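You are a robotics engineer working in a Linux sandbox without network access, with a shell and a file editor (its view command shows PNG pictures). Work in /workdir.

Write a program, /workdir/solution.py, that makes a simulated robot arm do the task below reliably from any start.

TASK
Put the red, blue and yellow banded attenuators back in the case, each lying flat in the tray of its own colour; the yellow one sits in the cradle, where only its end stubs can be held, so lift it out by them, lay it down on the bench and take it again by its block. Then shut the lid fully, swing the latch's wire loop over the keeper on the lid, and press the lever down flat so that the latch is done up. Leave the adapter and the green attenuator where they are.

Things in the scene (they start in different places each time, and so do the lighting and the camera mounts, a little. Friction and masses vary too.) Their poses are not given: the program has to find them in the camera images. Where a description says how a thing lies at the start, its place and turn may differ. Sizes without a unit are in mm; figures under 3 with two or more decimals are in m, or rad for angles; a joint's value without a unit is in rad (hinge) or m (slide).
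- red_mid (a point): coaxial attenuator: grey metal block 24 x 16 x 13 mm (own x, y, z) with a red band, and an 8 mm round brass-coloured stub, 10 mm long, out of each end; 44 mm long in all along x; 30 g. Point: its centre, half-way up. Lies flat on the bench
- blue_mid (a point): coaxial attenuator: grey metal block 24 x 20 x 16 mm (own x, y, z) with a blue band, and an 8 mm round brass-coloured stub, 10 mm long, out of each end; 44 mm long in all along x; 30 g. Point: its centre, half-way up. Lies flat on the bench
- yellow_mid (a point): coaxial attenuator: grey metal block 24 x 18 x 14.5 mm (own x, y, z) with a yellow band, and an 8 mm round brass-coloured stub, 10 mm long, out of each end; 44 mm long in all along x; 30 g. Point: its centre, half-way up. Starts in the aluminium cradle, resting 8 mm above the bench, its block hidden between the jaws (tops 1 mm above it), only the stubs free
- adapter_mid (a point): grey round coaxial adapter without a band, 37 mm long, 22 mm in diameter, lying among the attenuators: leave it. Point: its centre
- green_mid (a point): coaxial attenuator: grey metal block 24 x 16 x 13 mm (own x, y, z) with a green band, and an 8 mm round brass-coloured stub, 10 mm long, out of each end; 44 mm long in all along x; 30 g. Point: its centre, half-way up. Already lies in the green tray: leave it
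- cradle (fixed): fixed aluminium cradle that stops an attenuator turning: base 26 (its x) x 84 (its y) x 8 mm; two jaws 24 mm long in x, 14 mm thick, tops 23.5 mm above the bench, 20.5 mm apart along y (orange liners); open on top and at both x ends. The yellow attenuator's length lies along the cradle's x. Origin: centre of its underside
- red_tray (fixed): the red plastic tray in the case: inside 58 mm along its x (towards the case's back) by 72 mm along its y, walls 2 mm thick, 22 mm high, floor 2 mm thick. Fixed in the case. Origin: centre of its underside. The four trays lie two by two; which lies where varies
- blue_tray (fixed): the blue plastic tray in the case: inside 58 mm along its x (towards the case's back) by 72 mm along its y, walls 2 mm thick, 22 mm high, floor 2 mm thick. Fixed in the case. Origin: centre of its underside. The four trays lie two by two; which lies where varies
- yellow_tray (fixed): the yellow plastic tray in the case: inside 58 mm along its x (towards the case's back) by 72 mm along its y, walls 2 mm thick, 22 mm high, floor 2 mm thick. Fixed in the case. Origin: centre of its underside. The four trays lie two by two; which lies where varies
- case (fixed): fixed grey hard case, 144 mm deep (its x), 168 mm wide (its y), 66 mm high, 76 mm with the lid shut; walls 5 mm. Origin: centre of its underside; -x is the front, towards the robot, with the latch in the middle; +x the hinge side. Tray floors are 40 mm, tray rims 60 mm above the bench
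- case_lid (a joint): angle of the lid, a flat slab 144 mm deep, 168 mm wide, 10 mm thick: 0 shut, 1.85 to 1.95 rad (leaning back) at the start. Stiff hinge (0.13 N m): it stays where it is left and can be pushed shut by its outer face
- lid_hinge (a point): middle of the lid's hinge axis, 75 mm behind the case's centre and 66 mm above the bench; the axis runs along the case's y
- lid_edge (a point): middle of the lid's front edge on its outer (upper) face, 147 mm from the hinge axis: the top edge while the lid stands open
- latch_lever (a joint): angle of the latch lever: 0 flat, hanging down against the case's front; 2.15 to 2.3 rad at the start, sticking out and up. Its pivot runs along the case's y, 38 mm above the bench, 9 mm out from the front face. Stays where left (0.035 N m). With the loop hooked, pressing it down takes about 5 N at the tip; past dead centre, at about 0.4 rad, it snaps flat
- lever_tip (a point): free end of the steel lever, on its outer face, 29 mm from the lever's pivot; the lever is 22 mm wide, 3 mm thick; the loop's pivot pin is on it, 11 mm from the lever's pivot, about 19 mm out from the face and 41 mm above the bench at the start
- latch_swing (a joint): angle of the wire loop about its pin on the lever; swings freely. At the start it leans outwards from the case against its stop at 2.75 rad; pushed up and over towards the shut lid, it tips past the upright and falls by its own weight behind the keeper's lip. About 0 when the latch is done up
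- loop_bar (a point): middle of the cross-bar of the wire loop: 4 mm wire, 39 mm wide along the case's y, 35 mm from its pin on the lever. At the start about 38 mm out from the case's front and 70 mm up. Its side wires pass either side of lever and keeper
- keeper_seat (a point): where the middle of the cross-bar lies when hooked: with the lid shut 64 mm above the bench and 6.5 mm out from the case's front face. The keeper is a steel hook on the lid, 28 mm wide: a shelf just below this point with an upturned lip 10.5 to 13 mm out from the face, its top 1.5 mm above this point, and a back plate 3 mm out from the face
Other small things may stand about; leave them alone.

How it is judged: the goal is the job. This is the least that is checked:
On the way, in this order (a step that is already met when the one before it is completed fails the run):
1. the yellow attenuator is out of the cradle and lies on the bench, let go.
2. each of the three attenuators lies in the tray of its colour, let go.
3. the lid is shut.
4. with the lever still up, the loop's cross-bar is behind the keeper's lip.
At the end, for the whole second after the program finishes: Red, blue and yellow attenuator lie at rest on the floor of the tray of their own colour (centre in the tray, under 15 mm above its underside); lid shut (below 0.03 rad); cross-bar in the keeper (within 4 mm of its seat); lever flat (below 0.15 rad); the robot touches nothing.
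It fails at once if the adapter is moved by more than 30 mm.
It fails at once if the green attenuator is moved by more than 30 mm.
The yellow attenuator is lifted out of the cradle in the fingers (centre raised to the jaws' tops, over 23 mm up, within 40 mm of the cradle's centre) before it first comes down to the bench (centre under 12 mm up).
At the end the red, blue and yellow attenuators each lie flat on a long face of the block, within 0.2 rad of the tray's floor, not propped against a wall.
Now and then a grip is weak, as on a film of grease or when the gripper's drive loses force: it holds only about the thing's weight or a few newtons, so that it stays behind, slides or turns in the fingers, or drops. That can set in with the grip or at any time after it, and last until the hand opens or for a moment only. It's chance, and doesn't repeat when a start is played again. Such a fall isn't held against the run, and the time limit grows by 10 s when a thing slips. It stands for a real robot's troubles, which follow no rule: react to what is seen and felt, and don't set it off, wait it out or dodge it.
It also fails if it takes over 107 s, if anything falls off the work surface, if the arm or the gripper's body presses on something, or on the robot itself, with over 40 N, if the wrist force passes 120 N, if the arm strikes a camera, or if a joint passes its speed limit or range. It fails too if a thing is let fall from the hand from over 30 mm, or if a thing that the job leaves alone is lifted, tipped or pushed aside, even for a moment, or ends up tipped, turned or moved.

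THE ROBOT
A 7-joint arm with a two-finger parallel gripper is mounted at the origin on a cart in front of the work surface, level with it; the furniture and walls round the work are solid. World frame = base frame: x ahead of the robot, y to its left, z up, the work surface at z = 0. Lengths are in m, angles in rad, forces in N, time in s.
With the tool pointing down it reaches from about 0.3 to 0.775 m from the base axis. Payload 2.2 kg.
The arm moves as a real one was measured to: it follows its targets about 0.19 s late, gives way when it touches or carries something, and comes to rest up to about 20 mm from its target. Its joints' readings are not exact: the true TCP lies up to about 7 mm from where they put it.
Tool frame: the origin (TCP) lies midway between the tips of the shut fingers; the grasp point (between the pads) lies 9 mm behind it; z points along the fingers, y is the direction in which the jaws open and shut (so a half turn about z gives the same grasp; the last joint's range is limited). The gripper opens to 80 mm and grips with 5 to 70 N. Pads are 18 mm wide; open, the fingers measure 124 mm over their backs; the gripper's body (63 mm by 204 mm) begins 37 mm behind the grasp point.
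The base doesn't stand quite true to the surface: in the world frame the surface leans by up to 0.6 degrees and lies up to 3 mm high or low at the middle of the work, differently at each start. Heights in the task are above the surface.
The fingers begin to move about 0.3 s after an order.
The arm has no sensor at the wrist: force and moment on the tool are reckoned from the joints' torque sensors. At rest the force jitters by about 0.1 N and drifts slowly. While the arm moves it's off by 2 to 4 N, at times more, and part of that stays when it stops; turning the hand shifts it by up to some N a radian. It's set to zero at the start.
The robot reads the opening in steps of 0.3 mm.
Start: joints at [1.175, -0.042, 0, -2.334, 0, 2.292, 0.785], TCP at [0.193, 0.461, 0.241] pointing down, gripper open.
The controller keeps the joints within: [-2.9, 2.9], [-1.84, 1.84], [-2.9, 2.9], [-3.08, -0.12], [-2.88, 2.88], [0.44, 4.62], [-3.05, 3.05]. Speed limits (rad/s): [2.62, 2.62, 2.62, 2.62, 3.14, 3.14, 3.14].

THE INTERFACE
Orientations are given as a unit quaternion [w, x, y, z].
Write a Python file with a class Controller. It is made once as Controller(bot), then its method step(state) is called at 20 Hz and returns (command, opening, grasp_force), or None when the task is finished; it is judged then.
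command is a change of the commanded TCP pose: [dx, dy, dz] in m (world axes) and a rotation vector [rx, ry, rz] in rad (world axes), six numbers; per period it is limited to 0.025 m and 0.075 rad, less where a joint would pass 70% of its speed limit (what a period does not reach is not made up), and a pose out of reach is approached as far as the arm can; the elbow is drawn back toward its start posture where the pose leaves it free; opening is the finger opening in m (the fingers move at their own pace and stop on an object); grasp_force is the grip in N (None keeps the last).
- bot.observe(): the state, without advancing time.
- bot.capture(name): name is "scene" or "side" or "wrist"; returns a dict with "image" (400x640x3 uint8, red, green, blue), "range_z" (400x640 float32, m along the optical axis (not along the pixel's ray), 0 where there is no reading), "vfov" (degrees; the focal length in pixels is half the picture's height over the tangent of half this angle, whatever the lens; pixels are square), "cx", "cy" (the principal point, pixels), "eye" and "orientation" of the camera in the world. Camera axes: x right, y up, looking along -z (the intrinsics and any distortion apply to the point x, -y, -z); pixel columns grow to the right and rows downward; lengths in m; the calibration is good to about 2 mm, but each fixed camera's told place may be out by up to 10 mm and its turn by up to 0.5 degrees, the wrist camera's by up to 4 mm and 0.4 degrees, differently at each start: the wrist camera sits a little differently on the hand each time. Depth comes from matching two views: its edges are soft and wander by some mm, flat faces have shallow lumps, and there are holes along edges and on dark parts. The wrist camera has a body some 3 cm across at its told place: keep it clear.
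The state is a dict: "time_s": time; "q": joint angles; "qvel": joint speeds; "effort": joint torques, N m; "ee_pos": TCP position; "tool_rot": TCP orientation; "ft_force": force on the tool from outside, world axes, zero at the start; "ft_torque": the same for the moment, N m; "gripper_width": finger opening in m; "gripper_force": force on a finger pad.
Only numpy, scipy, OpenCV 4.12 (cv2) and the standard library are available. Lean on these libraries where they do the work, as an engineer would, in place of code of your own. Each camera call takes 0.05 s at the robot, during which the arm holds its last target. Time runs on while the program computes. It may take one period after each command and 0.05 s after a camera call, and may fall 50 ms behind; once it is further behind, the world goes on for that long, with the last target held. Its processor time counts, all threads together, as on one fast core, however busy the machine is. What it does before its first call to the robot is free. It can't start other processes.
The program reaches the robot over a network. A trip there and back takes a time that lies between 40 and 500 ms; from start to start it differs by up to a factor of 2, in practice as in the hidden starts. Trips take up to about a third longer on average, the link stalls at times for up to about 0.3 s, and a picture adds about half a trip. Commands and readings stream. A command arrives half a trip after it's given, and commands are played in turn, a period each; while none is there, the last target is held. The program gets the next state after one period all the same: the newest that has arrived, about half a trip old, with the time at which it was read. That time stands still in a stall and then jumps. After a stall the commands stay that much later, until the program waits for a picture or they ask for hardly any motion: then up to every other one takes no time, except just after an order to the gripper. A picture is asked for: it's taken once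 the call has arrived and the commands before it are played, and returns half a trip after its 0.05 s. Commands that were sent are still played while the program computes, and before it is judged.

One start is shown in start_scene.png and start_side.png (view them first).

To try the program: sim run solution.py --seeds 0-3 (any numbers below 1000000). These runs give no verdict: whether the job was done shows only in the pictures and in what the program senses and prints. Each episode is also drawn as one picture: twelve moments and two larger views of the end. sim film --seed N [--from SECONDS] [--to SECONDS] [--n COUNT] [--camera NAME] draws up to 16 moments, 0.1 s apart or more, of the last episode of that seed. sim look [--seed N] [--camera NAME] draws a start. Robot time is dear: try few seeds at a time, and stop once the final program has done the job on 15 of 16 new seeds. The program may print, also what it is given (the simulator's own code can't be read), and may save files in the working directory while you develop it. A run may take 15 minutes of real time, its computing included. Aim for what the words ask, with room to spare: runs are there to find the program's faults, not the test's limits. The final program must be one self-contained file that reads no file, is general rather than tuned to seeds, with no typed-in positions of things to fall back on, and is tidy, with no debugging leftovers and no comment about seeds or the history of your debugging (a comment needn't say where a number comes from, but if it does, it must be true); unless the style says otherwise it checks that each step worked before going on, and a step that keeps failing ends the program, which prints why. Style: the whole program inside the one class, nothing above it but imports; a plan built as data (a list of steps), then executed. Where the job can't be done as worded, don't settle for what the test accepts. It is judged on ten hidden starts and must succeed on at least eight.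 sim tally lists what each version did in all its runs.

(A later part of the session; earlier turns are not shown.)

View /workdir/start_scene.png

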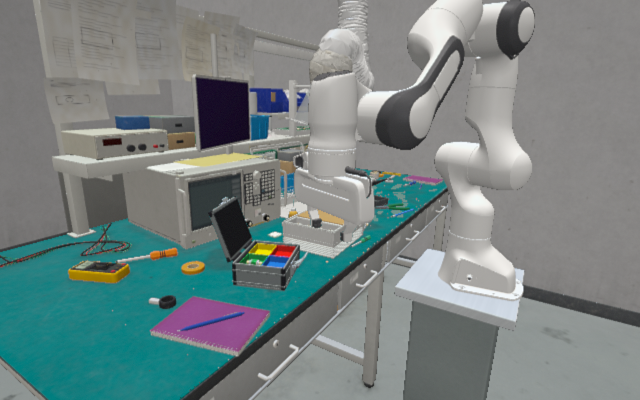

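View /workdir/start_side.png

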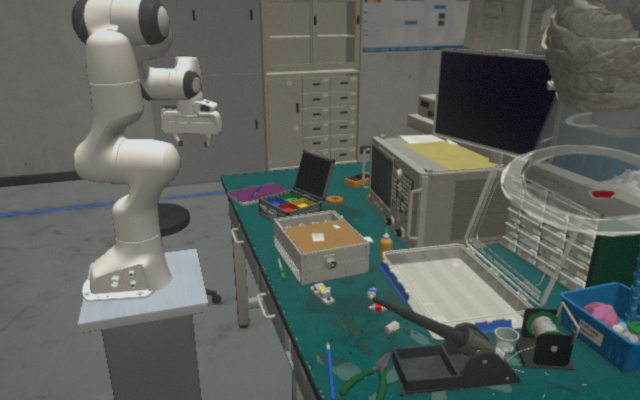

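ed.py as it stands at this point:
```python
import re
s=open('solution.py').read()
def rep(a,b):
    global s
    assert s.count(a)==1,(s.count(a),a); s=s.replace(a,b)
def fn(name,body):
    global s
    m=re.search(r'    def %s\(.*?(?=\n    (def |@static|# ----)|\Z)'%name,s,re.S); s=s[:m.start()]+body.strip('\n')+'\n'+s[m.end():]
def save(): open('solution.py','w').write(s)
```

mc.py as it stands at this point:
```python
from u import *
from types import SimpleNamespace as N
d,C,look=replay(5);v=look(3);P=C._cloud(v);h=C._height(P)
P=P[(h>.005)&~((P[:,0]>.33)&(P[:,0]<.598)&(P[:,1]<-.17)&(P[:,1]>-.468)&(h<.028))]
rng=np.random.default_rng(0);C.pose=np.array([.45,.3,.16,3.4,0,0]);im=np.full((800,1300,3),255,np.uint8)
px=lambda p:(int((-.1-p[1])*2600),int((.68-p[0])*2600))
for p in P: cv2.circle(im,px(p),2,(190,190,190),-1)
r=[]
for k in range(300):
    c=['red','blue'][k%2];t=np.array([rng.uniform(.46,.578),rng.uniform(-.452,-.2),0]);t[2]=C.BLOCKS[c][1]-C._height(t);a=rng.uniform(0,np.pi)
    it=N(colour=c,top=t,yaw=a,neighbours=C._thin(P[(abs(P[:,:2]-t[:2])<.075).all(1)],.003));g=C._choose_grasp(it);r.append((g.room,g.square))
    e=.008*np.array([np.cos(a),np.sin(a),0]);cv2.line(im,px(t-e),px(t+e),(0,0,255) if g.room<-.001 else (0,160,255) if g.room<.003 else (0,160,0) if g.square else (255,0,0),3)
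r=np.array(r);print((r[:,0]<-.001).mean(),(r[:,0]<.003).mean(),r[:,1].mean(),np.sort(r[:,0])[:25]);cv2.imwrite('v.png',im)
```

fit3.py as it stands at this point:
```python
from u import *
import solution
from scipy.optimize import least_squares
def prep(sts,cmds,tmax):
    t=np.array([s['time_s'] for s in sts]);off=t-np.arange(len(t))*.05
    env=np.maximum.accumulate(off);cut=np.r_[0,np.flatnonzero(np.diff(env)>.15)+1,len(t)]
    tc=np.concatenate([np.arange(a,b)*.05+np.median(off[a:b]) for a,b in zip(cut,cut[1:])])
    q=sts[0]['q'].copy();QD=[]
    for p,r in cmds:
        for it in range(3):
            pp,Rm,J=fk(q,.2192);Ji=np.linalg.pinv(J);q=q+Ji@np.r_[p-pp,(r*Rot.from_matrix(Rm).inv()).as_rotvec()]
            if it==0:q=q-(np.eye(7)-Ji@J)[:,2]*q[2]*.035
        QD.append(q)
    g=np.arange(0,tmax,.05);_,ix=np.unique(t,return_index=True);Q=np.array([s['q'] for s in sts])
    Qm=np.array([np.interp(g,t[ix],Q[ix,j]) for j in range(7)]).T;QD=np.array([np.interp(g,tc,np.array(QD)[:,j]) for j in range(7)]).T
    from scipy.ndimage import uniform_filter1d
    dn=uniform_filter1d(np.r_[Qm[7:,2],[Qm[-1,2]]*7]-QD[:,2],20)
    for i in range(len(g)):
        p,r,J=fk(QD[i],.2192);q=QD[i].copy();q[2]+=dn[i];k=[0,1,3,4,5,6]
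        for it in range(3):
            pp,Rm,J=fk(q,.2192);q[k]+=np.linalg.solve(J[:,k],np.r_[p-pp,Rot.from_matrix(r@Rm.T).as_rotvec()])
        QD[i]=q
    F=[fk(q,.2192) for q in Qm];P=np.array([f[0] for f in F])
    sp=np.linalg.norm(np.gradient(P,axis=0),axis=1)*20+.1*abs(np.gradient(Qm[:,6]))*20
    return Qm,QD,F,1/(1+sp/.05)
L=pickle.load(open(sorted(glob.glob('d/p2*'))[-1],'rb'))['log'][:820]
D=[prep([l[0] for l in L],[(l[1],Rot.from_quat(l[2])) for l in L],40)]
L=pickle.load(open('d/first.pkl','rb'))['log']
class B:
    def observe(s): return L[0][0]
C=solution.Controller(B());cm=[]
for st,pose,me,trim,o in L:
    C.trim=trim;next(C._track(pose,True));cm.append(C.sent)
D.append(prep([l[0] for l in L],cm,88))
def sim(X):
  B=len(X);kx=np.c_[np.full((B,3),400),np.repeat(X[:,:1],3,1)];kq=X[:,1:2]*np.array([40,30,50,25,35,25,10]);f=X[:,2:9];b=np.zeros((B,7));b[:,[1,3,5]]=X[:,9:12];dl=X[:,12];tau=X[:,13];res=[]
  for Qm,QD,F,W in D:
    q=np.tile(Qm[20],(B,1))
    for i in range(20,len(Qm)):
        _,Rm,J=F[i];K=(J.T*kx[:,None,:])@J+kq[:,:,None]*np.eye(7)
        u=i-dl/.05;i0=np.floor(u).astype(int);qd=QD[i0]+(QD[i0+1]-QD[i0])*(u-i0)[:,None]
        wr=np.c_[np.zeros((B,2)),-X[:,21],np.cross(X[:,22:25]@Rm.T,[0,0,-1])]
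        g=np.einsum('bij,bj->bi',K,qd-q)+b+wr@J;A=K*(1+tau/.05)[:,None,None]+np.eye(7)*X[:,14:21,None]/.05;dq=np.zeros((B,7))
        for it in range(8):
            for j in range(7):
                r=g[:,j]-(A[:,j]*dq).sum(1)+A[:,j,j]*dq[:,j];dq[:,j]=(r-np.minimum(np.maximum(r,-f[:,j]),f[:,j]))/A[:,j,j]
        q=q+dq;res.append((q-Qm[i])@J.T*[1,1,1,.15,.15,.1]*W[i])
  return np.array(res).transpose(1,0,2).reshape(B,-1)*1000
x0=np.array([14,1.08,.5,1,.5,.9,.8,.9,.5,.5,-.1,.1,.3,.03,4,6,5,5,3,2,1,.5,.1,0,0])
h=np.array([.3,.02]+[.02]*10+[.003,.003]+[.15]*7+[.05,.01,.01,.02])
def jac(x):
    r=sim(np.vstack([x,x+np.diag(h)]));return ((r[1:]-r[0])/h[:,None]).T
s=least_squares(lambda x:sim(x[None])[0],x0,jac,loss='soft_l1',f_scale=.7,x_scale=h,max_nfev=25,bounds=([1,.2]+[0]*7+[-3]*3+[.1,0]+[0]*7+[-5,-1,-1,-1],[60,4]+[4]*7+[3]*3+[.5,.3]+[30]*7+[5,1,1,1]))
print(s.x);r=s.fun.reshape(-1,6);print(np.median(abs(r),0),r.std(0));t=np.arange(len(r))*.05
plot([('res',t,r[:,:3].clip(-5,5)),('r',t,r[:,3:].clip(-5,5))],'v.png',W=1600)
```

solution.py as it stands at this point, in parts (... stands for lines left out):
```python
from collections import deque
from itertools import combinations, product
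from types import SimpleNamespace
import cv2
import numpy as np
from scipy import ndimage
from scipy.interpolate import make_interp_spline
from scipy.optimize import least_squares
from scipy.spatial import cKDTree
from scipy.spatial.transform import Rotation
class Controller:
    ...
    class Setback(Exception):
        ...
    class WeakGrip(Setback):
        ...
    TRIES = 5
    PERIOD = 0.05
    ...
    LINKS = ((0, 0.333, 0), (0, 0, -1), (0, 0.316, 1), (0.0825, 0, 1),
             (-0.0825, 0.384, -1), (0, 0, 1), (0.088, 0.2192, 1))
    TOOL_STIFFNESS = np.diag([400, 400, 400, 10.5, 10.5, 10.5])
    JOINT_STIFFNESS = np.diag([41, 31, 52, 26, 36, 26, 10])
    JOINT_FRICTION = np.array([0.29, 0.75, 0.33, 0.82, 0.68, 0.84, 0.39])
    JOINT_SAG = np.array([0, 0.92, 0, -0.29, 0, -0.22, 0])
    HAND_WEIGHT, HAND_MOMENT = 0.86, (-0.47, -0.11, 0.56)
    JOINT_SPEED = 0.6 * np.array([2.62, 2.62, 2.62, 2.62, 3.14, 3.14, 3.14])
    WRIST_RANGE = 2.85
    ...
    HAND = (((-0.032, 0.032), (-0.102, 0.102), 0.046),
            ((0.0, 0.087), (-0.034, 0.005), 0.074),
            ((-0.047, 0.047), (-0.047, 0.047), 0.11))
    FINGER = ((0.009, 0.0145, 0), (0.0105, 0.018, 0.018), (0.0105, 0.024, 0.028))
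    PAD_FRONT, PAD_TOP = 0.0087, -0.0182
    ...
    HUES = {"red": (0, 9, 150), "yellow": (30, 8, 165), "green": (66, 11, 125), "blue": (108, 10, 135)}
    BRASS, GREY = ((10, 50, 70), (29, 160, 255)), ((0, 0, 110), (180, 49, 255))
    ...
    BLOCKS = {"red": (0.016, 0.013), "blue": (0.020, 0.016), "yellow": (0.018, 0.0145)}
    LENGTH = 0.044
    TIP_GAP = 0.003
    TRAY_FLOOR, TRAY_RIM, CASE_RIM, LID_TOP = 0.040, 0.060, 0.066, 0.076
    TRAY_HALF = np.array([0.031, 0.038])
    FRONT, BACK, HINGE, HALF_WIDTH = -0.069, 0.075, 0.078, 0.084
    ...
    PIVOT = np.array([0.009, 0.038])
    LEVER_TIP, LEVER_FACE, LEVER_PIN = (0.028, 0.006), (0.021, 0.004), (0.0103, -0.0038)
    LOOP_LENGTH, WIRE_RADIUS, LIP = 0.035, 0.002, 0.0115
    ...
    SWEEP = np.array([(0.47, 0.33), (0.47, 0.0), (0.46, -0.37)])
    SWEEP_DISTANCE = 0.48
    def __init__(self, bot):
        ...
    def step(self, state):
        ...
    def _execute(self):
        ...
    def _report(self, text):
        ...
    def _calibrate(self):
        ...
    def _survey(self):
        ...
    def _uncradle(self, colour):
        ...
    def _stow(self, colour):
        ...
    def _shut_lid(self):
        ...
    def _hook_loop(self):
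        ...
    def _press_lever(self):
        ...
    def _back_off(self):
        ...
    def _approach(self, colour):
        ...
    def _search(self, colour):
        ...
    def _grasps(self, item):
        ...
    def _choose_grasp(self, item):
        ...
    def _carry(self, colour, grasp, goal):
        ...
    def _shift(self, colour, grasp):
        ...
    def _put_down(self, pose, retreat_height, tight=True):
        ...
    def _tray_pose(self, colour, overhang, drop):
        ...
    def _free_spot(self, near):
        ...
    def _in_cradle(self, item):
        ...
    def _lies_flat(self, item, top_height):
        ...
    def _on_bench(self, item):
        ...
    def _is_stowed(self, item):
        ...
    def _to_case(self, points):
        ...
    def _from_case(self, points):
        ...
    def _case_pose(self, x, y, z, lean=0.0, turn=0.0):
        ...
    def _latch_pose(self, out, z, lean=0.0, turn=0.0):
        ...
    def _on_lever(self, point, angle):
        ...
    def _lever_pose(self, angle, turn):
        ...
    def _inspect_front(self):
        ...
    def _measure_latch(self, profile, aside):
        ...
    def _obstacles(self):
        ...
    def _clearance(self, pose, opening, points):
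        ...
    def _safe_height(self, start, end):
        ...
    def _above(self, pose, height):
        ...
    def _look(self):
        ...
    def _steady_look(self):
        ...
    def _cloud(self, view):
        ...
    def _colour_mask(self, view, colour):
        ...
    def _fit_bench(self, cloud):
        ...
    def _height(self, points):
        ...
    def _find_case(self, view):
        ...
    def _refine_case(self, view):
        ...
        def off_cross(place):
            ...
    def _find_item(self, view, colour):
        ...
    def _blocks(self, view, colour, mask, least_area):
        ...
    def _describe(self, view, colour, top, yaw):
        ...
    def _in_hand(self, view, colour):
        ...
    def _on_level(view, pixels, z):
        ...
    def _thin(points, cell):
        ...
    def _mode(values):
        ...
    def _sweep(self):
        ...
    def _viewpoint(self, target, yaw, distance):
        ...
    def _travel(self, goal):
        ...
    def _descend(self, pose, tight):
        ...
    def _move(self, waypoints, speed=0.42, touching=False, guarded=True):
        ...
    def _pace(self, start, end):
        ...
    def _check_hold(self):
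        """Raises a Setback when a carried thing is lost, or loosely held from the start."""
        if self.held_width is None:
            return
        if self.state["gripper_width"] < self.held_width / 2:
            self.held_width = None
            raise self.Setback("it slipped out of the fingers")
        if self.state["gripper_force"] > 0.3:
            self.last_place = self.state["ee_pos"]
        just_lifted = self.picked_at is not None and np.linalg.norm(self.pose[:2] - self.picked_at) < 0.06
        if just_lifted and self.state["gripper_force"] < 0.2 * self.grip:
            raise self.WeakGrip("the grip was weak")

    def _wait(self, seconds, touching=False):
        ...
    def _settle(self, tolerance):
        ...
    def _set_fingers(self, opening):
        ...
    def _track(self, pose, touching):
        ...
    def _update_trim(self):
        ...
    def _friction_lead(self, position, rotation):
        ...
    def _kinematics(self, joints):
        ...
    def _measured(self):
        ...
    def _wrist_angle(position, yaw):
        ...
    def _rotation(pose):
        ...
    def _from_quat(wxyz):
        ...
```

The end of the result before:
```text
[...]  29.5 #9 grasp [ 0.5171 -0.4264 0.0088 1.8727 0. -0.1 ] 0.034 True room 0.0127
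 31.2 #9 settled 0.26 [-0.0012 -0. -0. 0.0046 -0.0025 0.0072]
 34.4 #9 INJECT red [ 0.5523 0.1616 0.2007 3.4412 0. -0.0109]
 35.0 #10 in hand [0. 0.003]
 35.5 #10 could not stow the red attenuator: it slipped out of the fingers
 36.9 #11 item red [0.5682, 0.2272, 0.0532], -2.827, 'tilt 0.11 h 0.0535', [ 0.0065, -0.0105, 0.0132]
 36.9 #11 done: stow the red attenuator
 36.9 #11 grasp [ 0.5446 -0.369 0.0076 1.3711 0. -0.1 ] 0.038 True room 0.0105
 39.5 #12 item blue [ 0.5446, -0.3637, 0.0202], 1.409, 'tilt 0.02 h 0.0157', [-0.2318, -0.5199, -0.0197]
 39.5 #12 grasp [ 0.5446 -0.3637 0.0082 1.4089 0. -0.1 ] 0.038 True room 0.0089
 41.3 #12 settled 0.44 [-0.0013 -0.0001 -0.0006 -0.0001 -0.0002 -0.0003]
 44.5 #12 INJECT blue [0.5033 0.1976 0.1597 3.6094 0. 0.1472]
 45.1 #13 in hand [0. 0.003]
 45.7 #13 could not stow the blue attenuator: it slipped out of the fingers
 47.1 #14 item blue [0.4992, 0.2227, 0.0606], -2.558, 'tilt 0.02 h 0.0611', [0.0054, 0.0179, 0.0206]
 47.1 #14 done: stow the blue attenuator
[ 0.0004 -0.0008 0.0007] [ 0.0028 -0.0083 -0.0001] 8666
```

```bash
cd /workdir; sed -n 1,450p solution.py; awk 'length>120' solution.py; wc -l solution.py
```

```text
from collections import deque
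from itertools import combinations, product
from types import SimpleNamespace

import cv2
import numpy as np
from scipy import ndimage
from scipy.interpolate import make_interp_spline
from scipy.optimize import least_squares
from scipy.spatial import cKDTree
from scipy.spatial.transform import Rotation


class Controller:
    """Puts three attenuators in their trays, shuts the case and does up its latch.

    The plan is a list of steps. A step is a generator of arm commands; it checks its
    own result and raises Setback if that is wrong, and is then tried again.

    A pose is [x, y, z, yaw, pitch, roll] of the TCP. With no pitch or roll the tool
    points down and the camera is on the side that yaw points to; a positive pitch
    leans the hand towards the camera. Yaw is not wrapped, so it fixes the last joint.
    """

    class Setback(Exception):
        """A step did not have the effect it should."""

    class WeakGrip(Setback):
        """The fingers lost their force just after picking a thing up."""

    TRIES = 5
    PERIOD = 0.05

    # Arm: modified DH rows (a, d, alpha in quarter turns), and a spring and friction
    # model fitted to logged moves.
    LINKS = ((0, 0.333, 0), (0, 0, -1), (0, 0.316, 1), (0.0825, 0, 1),
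             (-0.0825, 0.384, -1), (0, 0, 1), (0.088, 0.2192, 1))
    TOOL_STIFFNESS = np.diag([400, 400, 400, 10.5, 10.5, 10.5])
    JOINT_STIFFNESS = np.diag([41, 31, 52, 26, 36, 26, 10])
    JOINT_FRICTION = np.array([0.29, 0.75, 0.33, 0.82, 0.68, 0.84, 0.39])
    JOINT_SAG = np.array([0, 0.92, 0, -0.29, 0, -0.22, 0])
    HAND_WEIGHT, HAND_MOMENT = 0.86, (-0.47, -0.11, 0.56)
    JOINT_SPEED = 0.6 * np.array([2.62, 2.62, 2.62, 2.62, 3.14, 3.14, 3.14])
    WRIST_RANGE = 2.85

    # Hand, in the tool frame: (x range, y range, distance behind the TCP) of its body,
    # camera and wrist; (half width, thickness, distance behind the TCP) along a finger;
    # and the faces of a pad that the camera sees.
    HAND = (((-0.032, 0.032), (-0.102, 0.102), 0.046),
            ((0.0, 0.087), (-0.034, 0.005), 0.074),
            ((-0.047, 0.047), (-0.047, 0.047), 0.11))
    FINGER = ((0.009, 0.0145, 0), (0.0105, 0.018, 0.018), (0.0105, 0.024, 0.028))
    PAD_FRONT, PAD_TOP = 0.0087, -0.0182

    # Colours, in OpenCV's HSV: (hue, tolerance, least saturation), and plain ranges for the metals.
    HUES = {"red": (0, 9, 150), "yellow": (30, 8, 165), "green": (66, 11, 125), "blue": (108, 10, 135)}
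    BRASS, GREY = ((10, 50, 70), (29, 160, 255)), ((0, 0, 110), (180, 49, 255))

    # Things: the blocks' width and height, and the case's dimensions. The case's frame
    # has its origin on the bench, under the point where the four trays meet.
    BLOCKS = {"red": (0.016, 0.013), "blue": (0.020, 0.016), "yellow": (0.018, 0.0145)}
    LENGTH = 0.044
    TIP_GAP = 0.003
    TRAY_FLOOR, TRAY_RIM, CASE_RIM, LID_TOP = 0.040, 0.060, 0.066, 0.076
    TRAY_HALF = np.array([0.031, 0.038])
    FRONT, BACK, HINGE, HALF_WIDTH = -0.069, 0.075, 0.078, 0.084

    # Latch, seen from the side: the lever's pivot as (out from the front face, up), and
    # points on the lever as (along it, out of its outer face).
    PIVOT = np.array([0.009, 0.038])
    LEVER_TIP, LEVER_FACE, LEVER_PIN = (0.028, 0.006), (0.021, 0.004), (0.0103, -0.0038)
    LOOP_LENGTH, WIRE_RADIUS, LIP = 0.035, 0.002, 0.0115

    # Points to aim the wrist camera at, so that its pictures tile the bench within reach.
    SWEEP = np.array([(0.47, 0.33), (0.47, 0.0), (0.46, -0.37)])
    SWEEP_DISTANCE = 0.48

    def __init__(self, bot):
        self.bot = bot
        self.plan = [
            ("calibrate the wrist camera", self._calibrate, ()),
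            ("survey the bench", self._survey, ()),
            ("lay the yellow attenuator on the bench", self._uncradle, ("yellow",)),
            ("stow the yellow attenuator", self._stow, ("yellow",)),
            ("stow the red attenuator", self._stow, ("red",)),
            ("stow the blue attenuator", self._stow, ("blue",)),
            ("shut the lid", self._shut_lid, ()),
            ("hook the loop", self._hook_loop, ()),
            ("press the lever", self._press_lever, ()),
        ]
        self.attempt = 0
        self.opening, self.grip = 0.08, 30.0
        self.held_width = self.picked_at = None
        self.mount_error = np.zeros(3)
        self.last_place = None
        self.front = self.FRONT
        self.latch = None
        self.mount = self.bench = self.case = self.trays = self.cradle = None
        self.items = {}
        self.overviews = []
        self.fixtures = np.empty((0, 3))

        self.state = bot.observe()
        rotation = self._from_quat(self.state["tool_rot"])
        self.sent = (np.array(self.state["ee_pos"]), rotation)
        self.pose = np.zeros(6)
        self.pose = self._measured()
        self.recent = deque([self.pose] * 15, maxlen=15)
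        self.joints = np.array(self.state["q"])
        self.sliding = np.zeros(7)
        self.trim = np.zeros(6)
        self.commands = self._execute()

    def step(self, state):
        self.state = state
        command = next(self.commands, None)
        return None if command is None else (command, self.opening, self.grip)

    def _execute(self):
        for name, action, arguments in self.plan:
            for attempt in range(self.TRIES):
                self.attempt = attempt
                try:
                    yield from action(*arguments)
                    self._report(f"done: {name}")
                    break
                except self.Setback as setback:
                    reason = str(setback)
                    self._report(f"could not {name}: {reason}")
                    yield from self._back_off()
            else:
                self._report(f"giving up after {self.TRIES} tries to {name}: {reason}")
                return

    def _report(self, text):
        print(f"{self.state['time_s']:5.1f} s  {text}")

    # ------------------------------------------------------------------ steps

    def _calibrate(self):
        """Finds the error in the camera's told place from where it sees the open pads."""
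        yield from self._wait(self.PERIOD)
        self.mount_error = np.zeros(3)
        view = self._look()
        tcp, tool = self.state["ee_pos"], self._from_quat(self.state["tool_rot"]).as_matrix()
        x, y, z = ((view.points[view.fingers] - tcp) @ tool).T
        pad = (z > -0.026) & (z < -0.004)
        if min(np.sum(pad & (y > 0)), np.sum(pad & (y < 0))) < 300:
            raise self.Setback("the fingers are not in the picture")
        middle = (self._mode(y[pad & (y > 0)]) + self._mode(y[pad & (y < 0)])) / 2
        pad &= abs(y - middle) < self.opening / 2 + 0.007
        error = [self._mode(x[pad]) - self.PAD_FRONT, middle, self._mode(z[pad]) - self.PAD_TOP]
        if np.linalg.norm(error) > 0.009:
            raise self.Setback("the fingers are not where the camera should see them")
        self.mount_error = view.axes.T @ tool @ error
        self.mount = (tool.T @ (view.eye - tcp) - error, tool.T @ view.axes)

    def _survey(self):
        """Maps the bench, the case, the attenuators and all that stands tall."""
        self.overviews = []
        for aim in self._sweep():
            yield from self._move([self._viewpoint([*aim, 0], 0, self.SWEEP_DISTANCE)])
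            yield from self._wait(0.2)
            self.overviews.append(self._look())
        cloud = np.vstack([self._cloud(view) for view in self.overviews])
        self._fit_bench(cloud)
        if not any(self._find_case(view) for view in self.overviews):
            raise self.Setback("the case is not in sight")
        x, y, _ = self._to_case(cloud).T
        on_case = (x > self.FRONT - 0.05) & (x < 0.15) & (abs(y) < self.HALF_WIDTH + 0.008)
        self.fixtures = self._thin(cloud[(self._height(cloud) > 0.03) & ~on_case], 0.004)
        for colour in self.BLOCKS:
            found = (self._find_item(view, colour) for view in reversed(self.overviews))
            self.items[colour] = next(filter(None, found), None)
            if self.items[colour] is None:
                raise self.Setback(f"the {colour} attenuator is not in sight")
        self.cradle = self.items["yellow"].top

    def _uncradle(self, colour):
        """Lifts an attenuator out of the cradle and lays it down, unless a slip has left it on the bench."""
        grasp = yield from self._approach(colour)
        if not self._on_bench(self.items[colour]):
            yield from self._shift(colour, grasp)

    def _stow(self, colour):
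        """Takes an attenuator to its tray, first moving it into the open if it is hemmed in."""
        over_tray = self._above(self._tray_pose(colour, 0, self.TIP_GAP), 0.16)
        if self.held_width is None:
            yield from self._search(colour)
            if self._is_stowed(self.items[colour]):
                return
            grasp = yield from self._approach(colour)
            if not grasp.square:
                yield from self._shift(colour, grasp)
                grasp = yield from self._approach(colour)
                if not grasp.square:
                    raise self.Setback("there is no room to take it by its block")
            yield from self._carry(colour, grasp, over_tray)
        else:
            yield from self._travel(over_tray)
        view = yield from self._steady_look()
        self._refine_case(view)
        yield from self._put_down(self._tray_pose(colour, *self._in_hand(view, colour)), 0.16)
        view = yield from self._steady_look()
        self._refine_case(view)
        self.items[colour] = self._find_item(view, colour)
        if self.items[colour] is None or not self._is_stowed(self.items[colour]):
            raise self.Setback("it does not lie flat in its tray")

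    def _shut_lid(self):
        """Pushes the lid's outer face round the hinge with the shut fingers."""
        self.opening = 0.0
        radius, thickness, lean = 0.122, self.LID_TOP - self.CASE_RIM, 0.2
        arc = [self._case_pose(self.HINGE - radius * np.cos(a) + thickness * np.sin(a) + self.PAD_FRONT, 0,
                               self.CASE_RIM + radius * np.sin(a) + thickness * np.cos(a), lean)
               for a in np.linspace(np.pi / 2, -0.05, 10)]
        behind = self._case_pose(0.166, 0, 0.185, lean)
        yield from self._travel(self._above(behind, 0.24))
        yield from self._move([behind], 0.2)
        yield from self._move(arc, [0.18] * 9 + [0.05], touching=True)
        yield from self._wait(0.25, touching=True)
        x, y, z = (yield from self._inspect_front()).T
        edge = (x > self.FRONT + 0.008) & (x < self.FRONT + 0.03) & (abs(y) < 0.07)
        if edge.sum() < 100 or abs(np.median(z[edge]) - self.LID_TOP) > 0.0025:
            raise self.Setback("the lid is not down")

    def _hook_loop(self):
        """Pushes the cross-bar past the upright, passing over the lever's tip."""
        if self.latch is None:
            yield from self._inspect_front()
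        latch, self.latch = self.latch, None
        self.opening = 0.0
        # The fingers rise faster than the bar, so that friction does not press the lever down.
        path = [latch.pin + self.LOOP_LENGTH * np.array([np.sin(angle), np.cos(angle)])
                + [self.PAD_FRONT + self.WIRE_RADIUS, -overlap]
                for angle, overlap in np.linspace([max(latch.loop, 0), 0.0095], [-0.25, 0.0055], 8)]
        start = path[0] + [0.008, -0.009 * np.sin(max(latch.loop, 0))]
        yield from self._move([self._latch_pose(start[0], 0.10), self._latch_pose(*start)], [0.3, 0.1])
        yield from self._settle(0.002)
        yield from self._move([self._latch_pose(*point) for point in path], 0.04)
        yield from self._wait(0.3)
        yield from self._move([self._latch_pose(*path[-1] + [0.012, 0.004])], 0.1)
        yield from self._inspect_front()
        if self.latch.bar_out > self.LIP:
            raise self.Setback("the loop has not fallen behind the keeper's lip")

    def _press_lever(self):
        """Follows the lever round its pivot, leaning the hand away from the case."""
        if self.latch is None:
            yield from self._inspect_front()
        if self.latch.bar_out > self.LIP:
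            if self.latch.lever < 1.5:
                raise self.Setback("the loop is off the keeper and the lever too low to hook it")
            yield from self._hook_loop()
        latch, self.latch = self.latch, None
        self.opening = 0.0
        paths = [[self._lever_pose(angle, turn) for angle in np.linspace(latch.lever, -0.28, 13)]
                 for turn in (0, 0.08, -0.08, 0.16, -0.16)]
        path = max(paths, key=lambda p: min(self._clearance(p[-4], 0, self._obstacles()), 0.006))
        back = np.r_[self._rotation(path[0]).apply([0, 0, -1]), 0, 0, 0]
        yield from self._move([self._above(path[0] + 0.04 * back, 0.1), path[0] + 0.04 * back,
                               path[0] + 0.009 * back], [0.3, 0.3, 0.1])
        yield from self._settle(0.002)
        yield from self._move(path, 0.04, touching=True)
        yield from self._wait(0.4, touching=True)
        yield from self._move([np.r_[self._latch_pose(0.06, 0.04)[:3], path[-1][3:]]], 0.15, touching=True)
        yield from self._inspect_front()
        if self.latch.lever > 0.12:
            raise self.Setback("the lever still sticks out")
        if self.latch.bar_out > self.LIP:
            raise self.Setback("the loop is not on the keeper")

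    def _back_off(self):
        """Lets go of anything that is not properly held, and rises."""
        if self.held_width is None and self.state["gripper_force"] > 0.1 and self.state["gripper_width"] > 0.003:
            yield from self._set_fingers(min(self.state["gripper_width"] + 0.009, 0.08))
        yield from self._move([np.r_[self.pose[:2], max(self.pose[2], 0.1), self.pose[3:]]], guarded=False)

    # ------------------------------------------------------- moving attenuators

    def _approach(self, colour):
        """Brings the hand over an attenuator, takes a close look and returns the grasp."""
        yield from self._search(colour)
        grasp = self._choose_grasp(self.items[colour])
        self.opening = grasp.opening
        yield from self._travel(self._above(np.r_[grasp.pose[:4], 0, 0], grasp.pose[2] + 0.075))
        self.items[colour] = self._find_item((yield from self._steady_look()), colour)
        self.last_place = grasp.pose[:3]
        if self.items[colour] is None:
            raise self.Setback("it is not where it was last seen")
        return self._choose_grasp(self.items[colour])

    def _search(self, colour):
        """If an attenuator is lost, looks where it was last known to be, then all over the bench."""
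        if self.items[colour] is not None:
            return
        last, drop = self.last_place[:2], self.last_place[2]
        aims = sorted(self._sweep(), key=lambda aim: np.linalg.norm(aim - last))
        for aim, distance in [(last, min(0.25 + drop, 0.42))] + [(aim, self.SWEEP_DISTANCE) for aim in aims]:
            yaw = np.arctan2(aim[1], aim[0]) + np.pi / 4 - np.clip(self._wrist_angle(aim, self.pose[3]), -2.6, 2.6)
            viewpoint = self._viewpoint([*aim, 0], yaw, distance)
            yield from self._travel(self._above(viewpoint, viewpoint[2]))
            self.items[colour] = self._find_item((yield from self._steady_look()), colour)
            if self.items[colour] is not None:
                return
        raise self.Setback("it is nowhere in sight")

    def _grasps(self, item):
        """Ways to take an attenuator, each with a rough cost in seconds. Only a square grasp of
        the block fits in a tray; the others serve to move it to a better place."""
        width, height = self.BLOCKS[item.colour]
        styles = list(product([9], [np.pi / 2], (0, 0.3, -0.3), (0, 0.06, -0.06)))
        if not self._in_cradle(item):
            styles += product([0], [0], (0, 0.25, -0.25), (0, 0.1, -0.1))
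            for turn in (0, 0.25, -0.25, 0.45, -0.45, 0.65, -0.65):
                styles += product([10 + 8 * abs(turn)], [turn], (0, 0.35, -0.35, -0.6), (0, 0.13, -0.13))
        for (cost, turn, pitch, roll), half_turns, spare in product(styles, range(-2, 3), (0.018, 0.01)):
            yaw = item.yaw + turn + np.pi * half_turns
            if abs(self._wrist_angle(item.top, yaw)) > self.WRIST_RANGE:
                continue
            span = self.LENGTH if turn == np.pi / 2 else width + 0.02 * abs(turn)
            gap = max(self.TIP_GAP, 0.002 + 0.006 * abs(pitch) + 0.02 * abs(roll))
            turning = (abs(yaw - self.pose[3]) + 0.9 * abs(yaw - self.case[3] - np.pi)) / 1.4
            yield SimpleNamespace(
                pose=np.array([*item.top[:2], item.top[2] - height + gap, yaw, pitch, roll]),
                gap=gap, span=span, opening=span + spare, square=cost == 0,
                cost=cost + turning + 4 * abs(pitch) + 10 * abs(roll) - 150 * spare)

    def _choose_grasp(self, item):
        """The cheapest grasp, once lack of room for the hand on its way down is paid for."""
        obstacles = self._obstacles()
        obstacles = obstacles[np.linalg.norm(obstacles[:, :2] - item.top[:2], axis=1) < 0.15]
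        obstacles = np.vstack([obstacles - [0, 0, drop] for drop in (0, 0.025, 0.05, 0.075)])
        obstacles = self._thin(obstacles[obstacles[:, 2] > item.top[2] + 0.01], 0.005)
        if not self._in_cradle(item):
            obstacles = np.vstack([obstacles, item.neighbours])
        best = None
        for grasp in sorted(self._grasps(item), key=lambda g: g.cost):
            if best is not None and grasp.cost >= best.cost:
                break
            grasp.room = self._clearance(grasp.pose, grasp.opening, obstacles)
            grasp.cost += 4000 * max(0.006 - grasp.room, 0)
            if best is None or grasp.cost < best.cost:
                best = grasp
        return best

    def _carry(self, colour, grasp, goal):
        """Picks an attenuator up and takes it to a pose. If the grip is weak it is put back."""
        if grasp.room < -0.003:
            raise self.Setback("there is no room for the hand round it")
        self.opening = grasp.opening
        if np.max(abs(grasp.pose - self.pose)[[0, 1, 3, 4]] / [0.01, 0.01, 0.15, 0.15]) > 1:
            yield from self._travel(self._above(grasp.pose, grasp.pose[2] + 0.06))
        yield from self._set_fingers(grasp.opening)
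        yield from self._descend(grasp.pose, grasp.room < 0.008 or grasp.opening - grasp.span < 0.015)
        self.items[colour] = None
        yield from self._set_fingers(0.0)
        width = self.state["gripper_width"]
        if not 0.5 * grasp.span < width < grasp.span + 0.008:
            self.opening = grasp.opening
            raise self.Setback(f"the fingers closed to {width * 1000:.0f} mm")
        self.held_width, self.picked_at = width, grasp.pose[:2]
        try:
            yield from self._move([self.pose + [0, 0, 0.025, 0, 0, 0]], 0.15)
            yield from self._travel(goal)
        except self.WeakGrip:
            self.picked_at = None
            yield from self._travel(self._above(grasp.pose, self.pose[2]))
            yield from self._put_down(grasp.pose, grasp.pose[2] + 0.075)
            raise
        finally:
            self.picked_at = None

    def _shift(self, colour, grasp):
        """Lifts an attenuator and lays it down where the hand has room all round it."""
        spot = self._free_spot(self.items[colour].top)
        pose = np.r_[spot + [0, 0, grasp.gap], grasp.pose[3:]]
        if grasp.span == self.LENGTH:
            # Leave the last joint range enough for the quarter turn to the block.
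            pose[3] -= max(np.pi / 2 + 0.2 - self.WRIST_RANGE - self._wrist_angle(spot, pose[3]), 0)
        yield from self._carry(colour, grasp, self._above(pose, 0.05))
        yield from self._put_down(pose, 0.075, tight=False)
        item = self.items[colour] = self._find_item((yield from self._steady_look()), colour)
        if item is None or not self._on_bench(item):
            raise self.Setback("it does not lie flat on the bench")

    def _put_down(self, pose, retreat_height, tight=True):
        yield from self._descend(pose + [0, 0, 0.003, 0, 0, 0], tight)
        if self._measured()[2] > pose[2] + 0.014:
            raise self.Setback("it met something on the way down")
        yield from self._move([pose], 0.02, touching=True)
        width, self.held_width = self.held_width, None
        yield from self._set_fingers(width + 0.008)
        yield from self._move([pose + [0, 0, 0.03, 0, 0, 0], self._above(pose, retreat_height)], [0.15, 0.4])

    def _tray_pose(self, colour, overhang, drop):
        """Where to let go, with the camera turned away from the lid and the hand clear."""
        x, y = self.trays[colour] * self.TRAY_HALF
        poses = [self._case_pose(x + overhang, y, self.TRAY_FLOOR + drop + 0.0005 + 0.015 * abs(roll))
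                 + [0, 0, 0, 0, 0, roll] for roll in (0, 0.08, -0.08, 0.15, -0.15)]
        return max(poses, key=lambda pose: min(self._clearance(pose, 0, self.fixtures), 0.006))

    def _free_spot(self, near):
        """The nearest bare patch of bench with nothing tall within the hand's sweep."""
        tall = cKDTree(self._obstacles()[:, :2])
        for view in sorted(self.overviews, key=lambda v: np.linalg.norm(v.eye[:2] - near[:2])):
            height = np.where(view.solid, self._height(view.points), 1).astype(np.float32)
            bare = (abs(cv2.medianBlur(height, 5)) < 0.004)[::5, ::5]
            bare[[0, -1]] = bare[:, [0, -1]] = False
            ground = self._on_level(view, np.s_[::5, ::5], near[2] - self._height(near))
            spots = ground[::2, ::2][bare[::2, ::2]]
            room = np.min([cKDTree(ground[~bare]).query(spots)[0] - 0.05, tall.query(spots)[0] - 0.115,
                           0.68 - np.linalg.norm(spots, axis=1)], axis=0)
            if np.any(room > -0.01):
                merit = 20 * np.minimum(room, 0.005) - np.linalg.norm(spots - near[:2], axis=1)
                spot = np.r_[spots[np.argmax(merit)], 0]
                return spot - [0, 0, self._height(spot)]
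        raise self.Setback("there is no free place on the bench")

    def _in_cradle(self, item):
        return np.all(abs(item.top - self.cradle) < [0.015, 0.015, 0.0065])

    def _lies_flat(self, item, top_height):
        width, height = self.BLOCKS[item.colour]
        return height - 0.004 < top_height < width + 0.003 and item.tilt < 0.18

    def _on_bench(self, item):
        return not self._in_cradle(item) and self._lies_flat(item, self._height(item.top))

    def _is_stowed(self, item):
        place = self._to_case(item.top)
        inside = np.all(abs(place[:2] - self.trays[item.colour] * self.TRAY_HALF) < self.TRAY_HALF)
        return inside and self._lies_flat(item, place[2] - self.TRAY_FLOOR)

    # ------------------------------------------------------------ case and latch

    def _to_case(self, points):
        return (points - self.case[:3]) @ Rotation.from_euler("z", self.case[3]).as_matrix()

    def _from_case(self, points):
        return self.case[:3] + Rotation.from_euler("z", self.case[3]).apply(points)

    def _case_pose(self, x, y, z, lean=0.0, turn=0.0):
        """A pose in the case's frame, with the camera towards the case's front. The roll keeps
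        a lean in the arm's own plane; out of that plane the wrist would have to swing round."""
        position, yaw = self._from_case([x, y, z]), self.case[3] + turn
        roll = -np.arctan(np.sin(lean) * np.tan(np.arctan2(position[1], position[0]) - yaw))
        return np.r_[position, yaw + np.pi, lean, roll]

    def _latch_pose(self, out, z, lean=0.0, turn=0.0):
870 solution.py
```

```bash
cd /workdir; cat > e11.py <<'E'
from ed import *
rep('''    class WeakGrip(Setback):
        """The fingers lost their force just after picking a thing up."""

''','')
rep("model fitted to logged moves.","model fitted to logged moves, with the friction set a little below the fit.")
rep("raise self.WeakGrip(","raise self.Setback(")
rep('''        self.held_width, self.picked_at = width, grasp.pose[:2]
        try:
            yield from self._move([self.pose + [0, 0, 0.025, 0, 0, 0]], 0.15)
            yield from self._travel(goal)
        except self.WeakGrip:
            self.picked_at = None
            yield from self._travel(self._above(grasp.pose, self.pose[2]))
            yield from self._put_down(grasp.pose, grasp.pose[2] + 0.075)
            raise
        finally:
            self.picked_at = None
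''','''        self.held_width, self.picked_at = width, grasp.pose
        yield from self._move([self.pose + [0, 0, 0.025, 0, 0, 0]], 0.15)
        yield from self._travel(goal)

    def _put_back(self):
        """Returns what a setback has left in the fingers to where it was picked up."""
        if self.held_width is not None:
            pose, self.returning = self.picked_at, True
            yield from self._travel(self._above(pose, pose[2] + 0.025))
            yield from self._put_down(pose, pose[2] + 0.075)
''')
rep("pose, self.returning = self.picked_at, True\n","pose = self.picked_at\n            self.putting_back = True\n")
rep("self.held_width, self.picked_at = width, grasp.pose\n","self.held_width, self.picked_at, self.putting_back = width, grasp.pose, False\n")
rep("        self.held_width = self.picked_at = None\n","        self.held_width = self.picked_at = None\n        self.putting_back = False\n")
rep("self.picked_at is not None and np.linalg.norm(self.pose[:2] - self.picked_at) < 0.06","not self.putting_back and np.linalg.norm((self.pose - self.picked_at)[:2]) < 0.04")
rep(" If the grip is weak it is put back.","")
rep('''        grasp = yield from self._approach(colour)
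        if not self._on_bench''','''        yield from self._put_back()
        yield from self._search(colour)
        grasp = yield from self._approach(colour)
        if not self._on_bench''')
rep('''        yield from self._search(colour)
        grasp = self._choose''','''        grasp = self._choose''')
a=s.index if False else None
import ed
i=ed.s.index("        over_tray = self._above");j=ed.s.index("        view = yield from self._steady_look()",i)
ed.s=ed.s[:i]+'''        yield from self._put_back()
        yield from self._search(colour)
        if self._is_stowed(self.items[colour]):
            return
        grasp = yield from self._approach(colour)
        if not grasp.square:
            yield from self._shift(colour, grasp)
            grasp = yield from self._approach(colour)
            if not grasp.square:
                raise self.Setback("there is no room to take it by its block")
        yield from self._carry(colour, grasp, self._above(self._tray_pose(colour, 0, self.TIP_GAP), 0.16))
'''+ed.s[j:]
fn('_back_off','''
    def _back_off(self):
        """Unless a thing is being carried, lets go of whatever is pinched and rises."""
        if self.held_width is not None:
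            return
        if self.state["gripper_force"] > 0.1 and self.state["gripper_width"] > 0.003:
            yield from self._set_fingers(min(self.state["gripper_width"] + 0.009, 0.08))
        yield from self._move([np.r_[self.pose[:2], max(self.pose[2], 0.1), self.pose[3:]]], guarded=False)
''')
rep('''        self.mount_error = np.zeros(3)
        view = self._look()''','''        view = self._look()''')
save()
E
python3 e11.py; python3 -c "import solution"; sim run solution.py --seeds 100-103 | grep -vE "done: (cal|sur|lay|stow the [yr]|shut|hook)"
```

```text
seed 100: ran (86.88 s, 0.19 s of it while the program computed)
  peaks (forces smoothed over 0.04 s; joint_speed as a share of its limit): {'wrist_N': 14.47, 'joint_speed': 0.64}
  printed:
     68.9 s  done: stow the blue attenuator
     85.1 s  done: press the lever
seed 101: ran (76.18 s, 0.05 s of it while the program computed)
  peaks (forces smoothed over 0.04 s; joint_speed as a share of its limit): {'wrist_N': 9.35, 'joint_speed': 0.59}
  printed:
     58.4 s  done: stow the blue attenuator
     74.5 s  done: press the lever
seed 102: ran (76.22 s, 0.07 s of it while the program computed)
  peaks (forces smoothed over 0.04 s; joint_speed as a share of its limit): {'wrist_N': 11.35, 'joint_speed': 0.63}
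  printed:
     57.7 s  done: stow the blue attenuator
     74.5 s  done: press the lever
seed 103: ran (83.64 s, 0.17 s of it while the program computed)
  peaks (forces smoothed over 0.04 s; joint_speed as a share of its limit): {'wrist_N': 14.54, 'joint_speed': 0.64}
  printed:
     48.9 s  could not stow the blue attenuator: the fingers closed to 5 mm
     64.5 s  done: stow the blue attenuator
     81.9 s  done: press the lever
seed 100 drawn, picture: /workdir/pics/film_30_100.png
seed 101 drawn, picture: /workdir/pics/film_30_101.png
seed 102 drawn, picture: /workdir/pics/film_30_102.png
seed 103 drawn, picture: /workdir/pics/film_30_103.png
4 run
```

```bash
cd /workdir; sim film --seed 103 --from 44 --to 59 --n 16 --camera wrist; sim film --seed 103 --from 47.8 --to 49.3 --n 12 --camera wrist
```

```text
picture: /workdir/pics/part_1_103.png
picture: /workdir/pics/part_2_103.png
```

View /workdir/pics/part_1_103.png

View /workdir/pics/part_2_103.png

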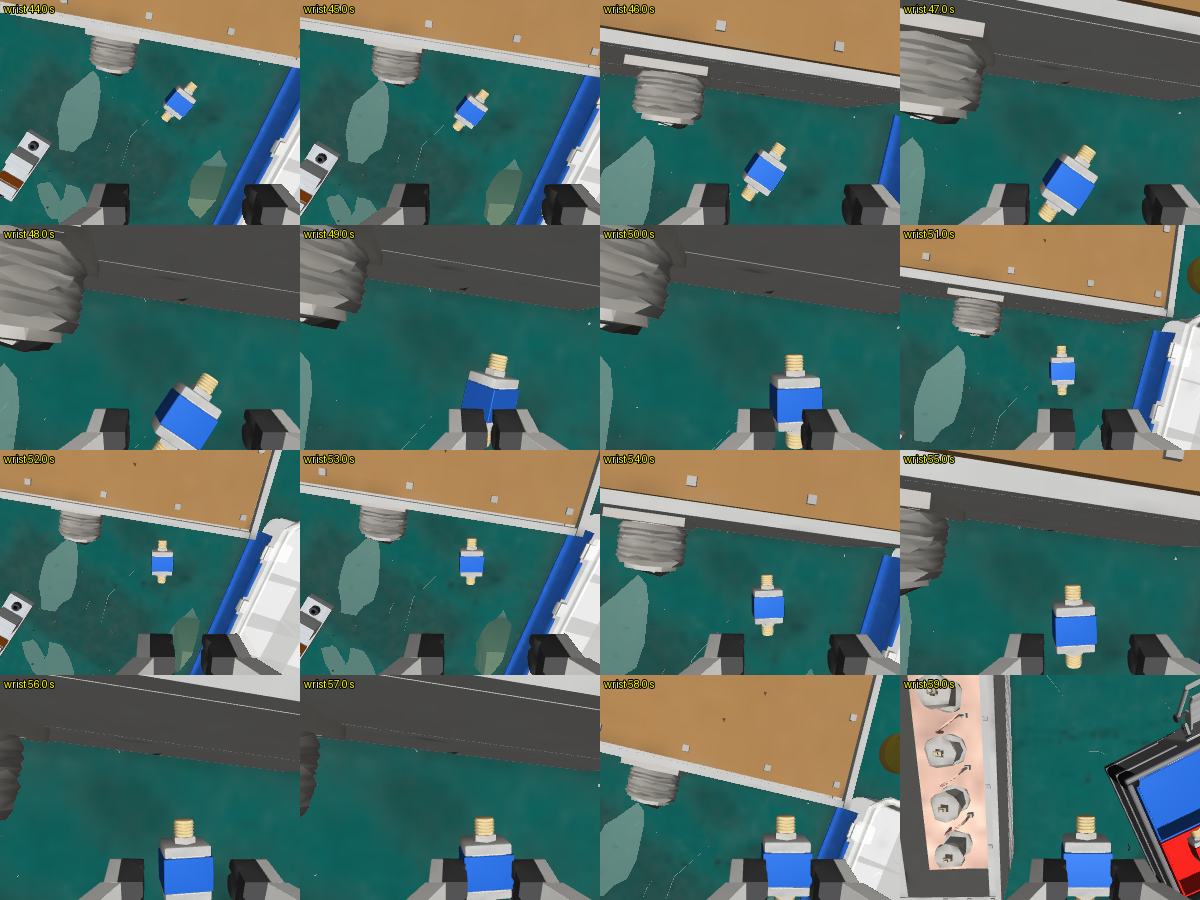

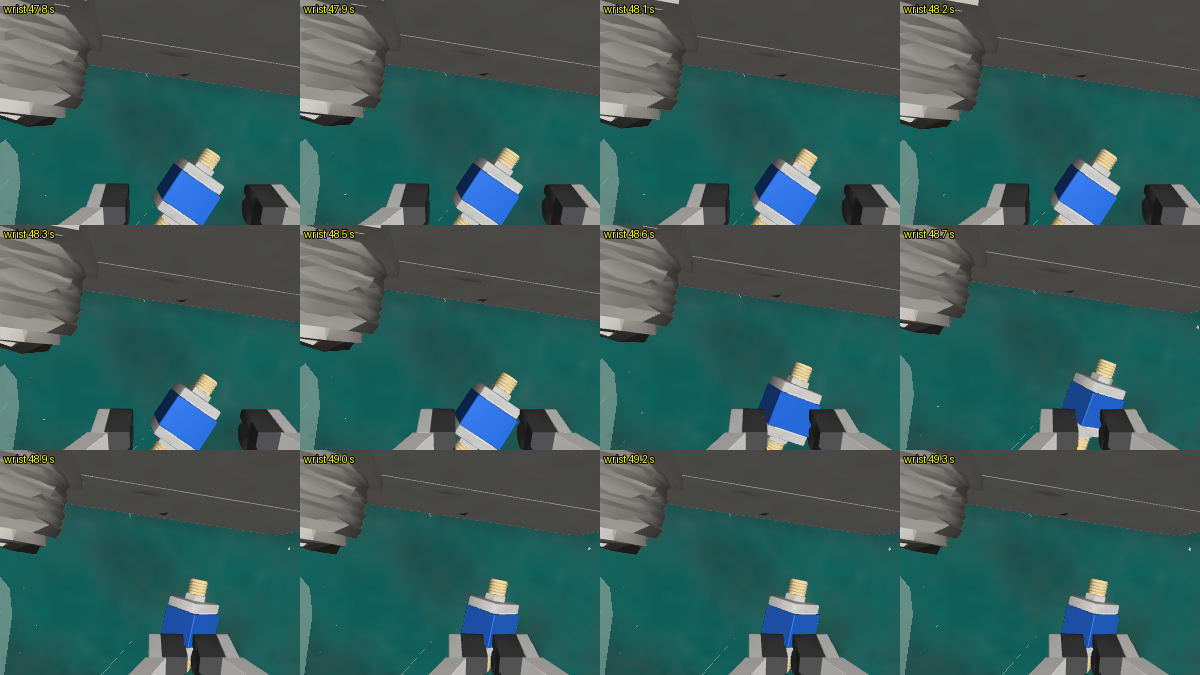

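```bash
cd /workdir; cat > e12.py <<'E'
from ed import *
rep('''            yield SimpleNamespace(
                pose=np.array([*item.top[:2], item''','''            # The middle of the pads, not the TCP, goes over the middle of the block.
            tip = item.top[:2] + self.PAD_TOP / 2 * np.sin(pitch) * np.array([np.cos(yaw), np.sin(yaw)])
            yield SimpleNamespace(
                pose=np.array([*tip, item''')
save()
E
python3 e12.py; sed -i "s/rng=np/C.cradle=np.zeros(3);rng=np/" mc.py; python3 mc.py; sim run solution.py --seeds 103-107 | tee f1.txt | grep -vE "done: (cal|sur|lay|stow|shut|hook)"
```

```text
0.013333333333333334 0.04666666666666667 0.7266666666666667 [-0.007  -0.002  -0.0017 -0.0011 -0.0007  0.0006  0.0007  0.0008  0.0009  0.0013  0.0017  0.0023  0.0028  0.0029  0.003   0.003   0.0031  0.0032  0.0034
  0.0035  0.0037  0.0038  0.0039  0.0039  0.004 ]
seed 103: ran (86.07 s, 0.18 s of it while the program computed)
  peaks (forces smoothed over 0.04 s; joint_speed as a share of its limit): {'wrist_N': 12.67, 'joint_speed': 0.64}
  printed:
     53.3 s  could not stow the blue attenuator: it does not lie flat on the bench
     84.3 s  done: press the lever
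seed 104: ran (70.06 s, 0.07 s of it while the program computed)
  peaks (forces smoothed over 0.04 s; joint_speed as a share of its limit): {'wrist_N': 13.32, 'joint_speed': 0.58}
  printed:
     68.3 s  done: press the lever
seed 105: ran (82.67 s, 0.07 s of it while the program computed)
  peaks (forces smoothed over 0.04 s; joint_speed as a share of its limit): {'wrist_N': 13.75, 'joint_speed': 0.64}
  printed:
     80.8 s  done: press the lever
seed 106: ran (75.93 s, 0.07 s of it while the program computed)
  peaks (forces smoothed over 0.04 s; joint_speed as a share of its limit): {'wrist_N': 10.45, 'joint_speed': 0.64}
  printed:
     74.2 s  done: press the lever
seed 107: ran (75.27 s, 0.06 s of it while the program computed)
  peaks (forces smoothed over 0.04 s; joint_speed as a share of its limit): {'wrist_N': 10.45, 'joint_speed': 0.59}
  printed:
     73.6 s  done: press the lever
seed 103 drawn, picture: /workdir/pics/film_35_103.png
seed 104 drawn, picture: /workdir/pics/film_35_104.png
seed 105 drawn, picture: /workdir/pics/film_35_105.png
seed 106 drawn, picture: /workdir/pics/film_35_106.png
seed 107 drawn, picture: /workdir/pics/film_35_107.png
5 run
```

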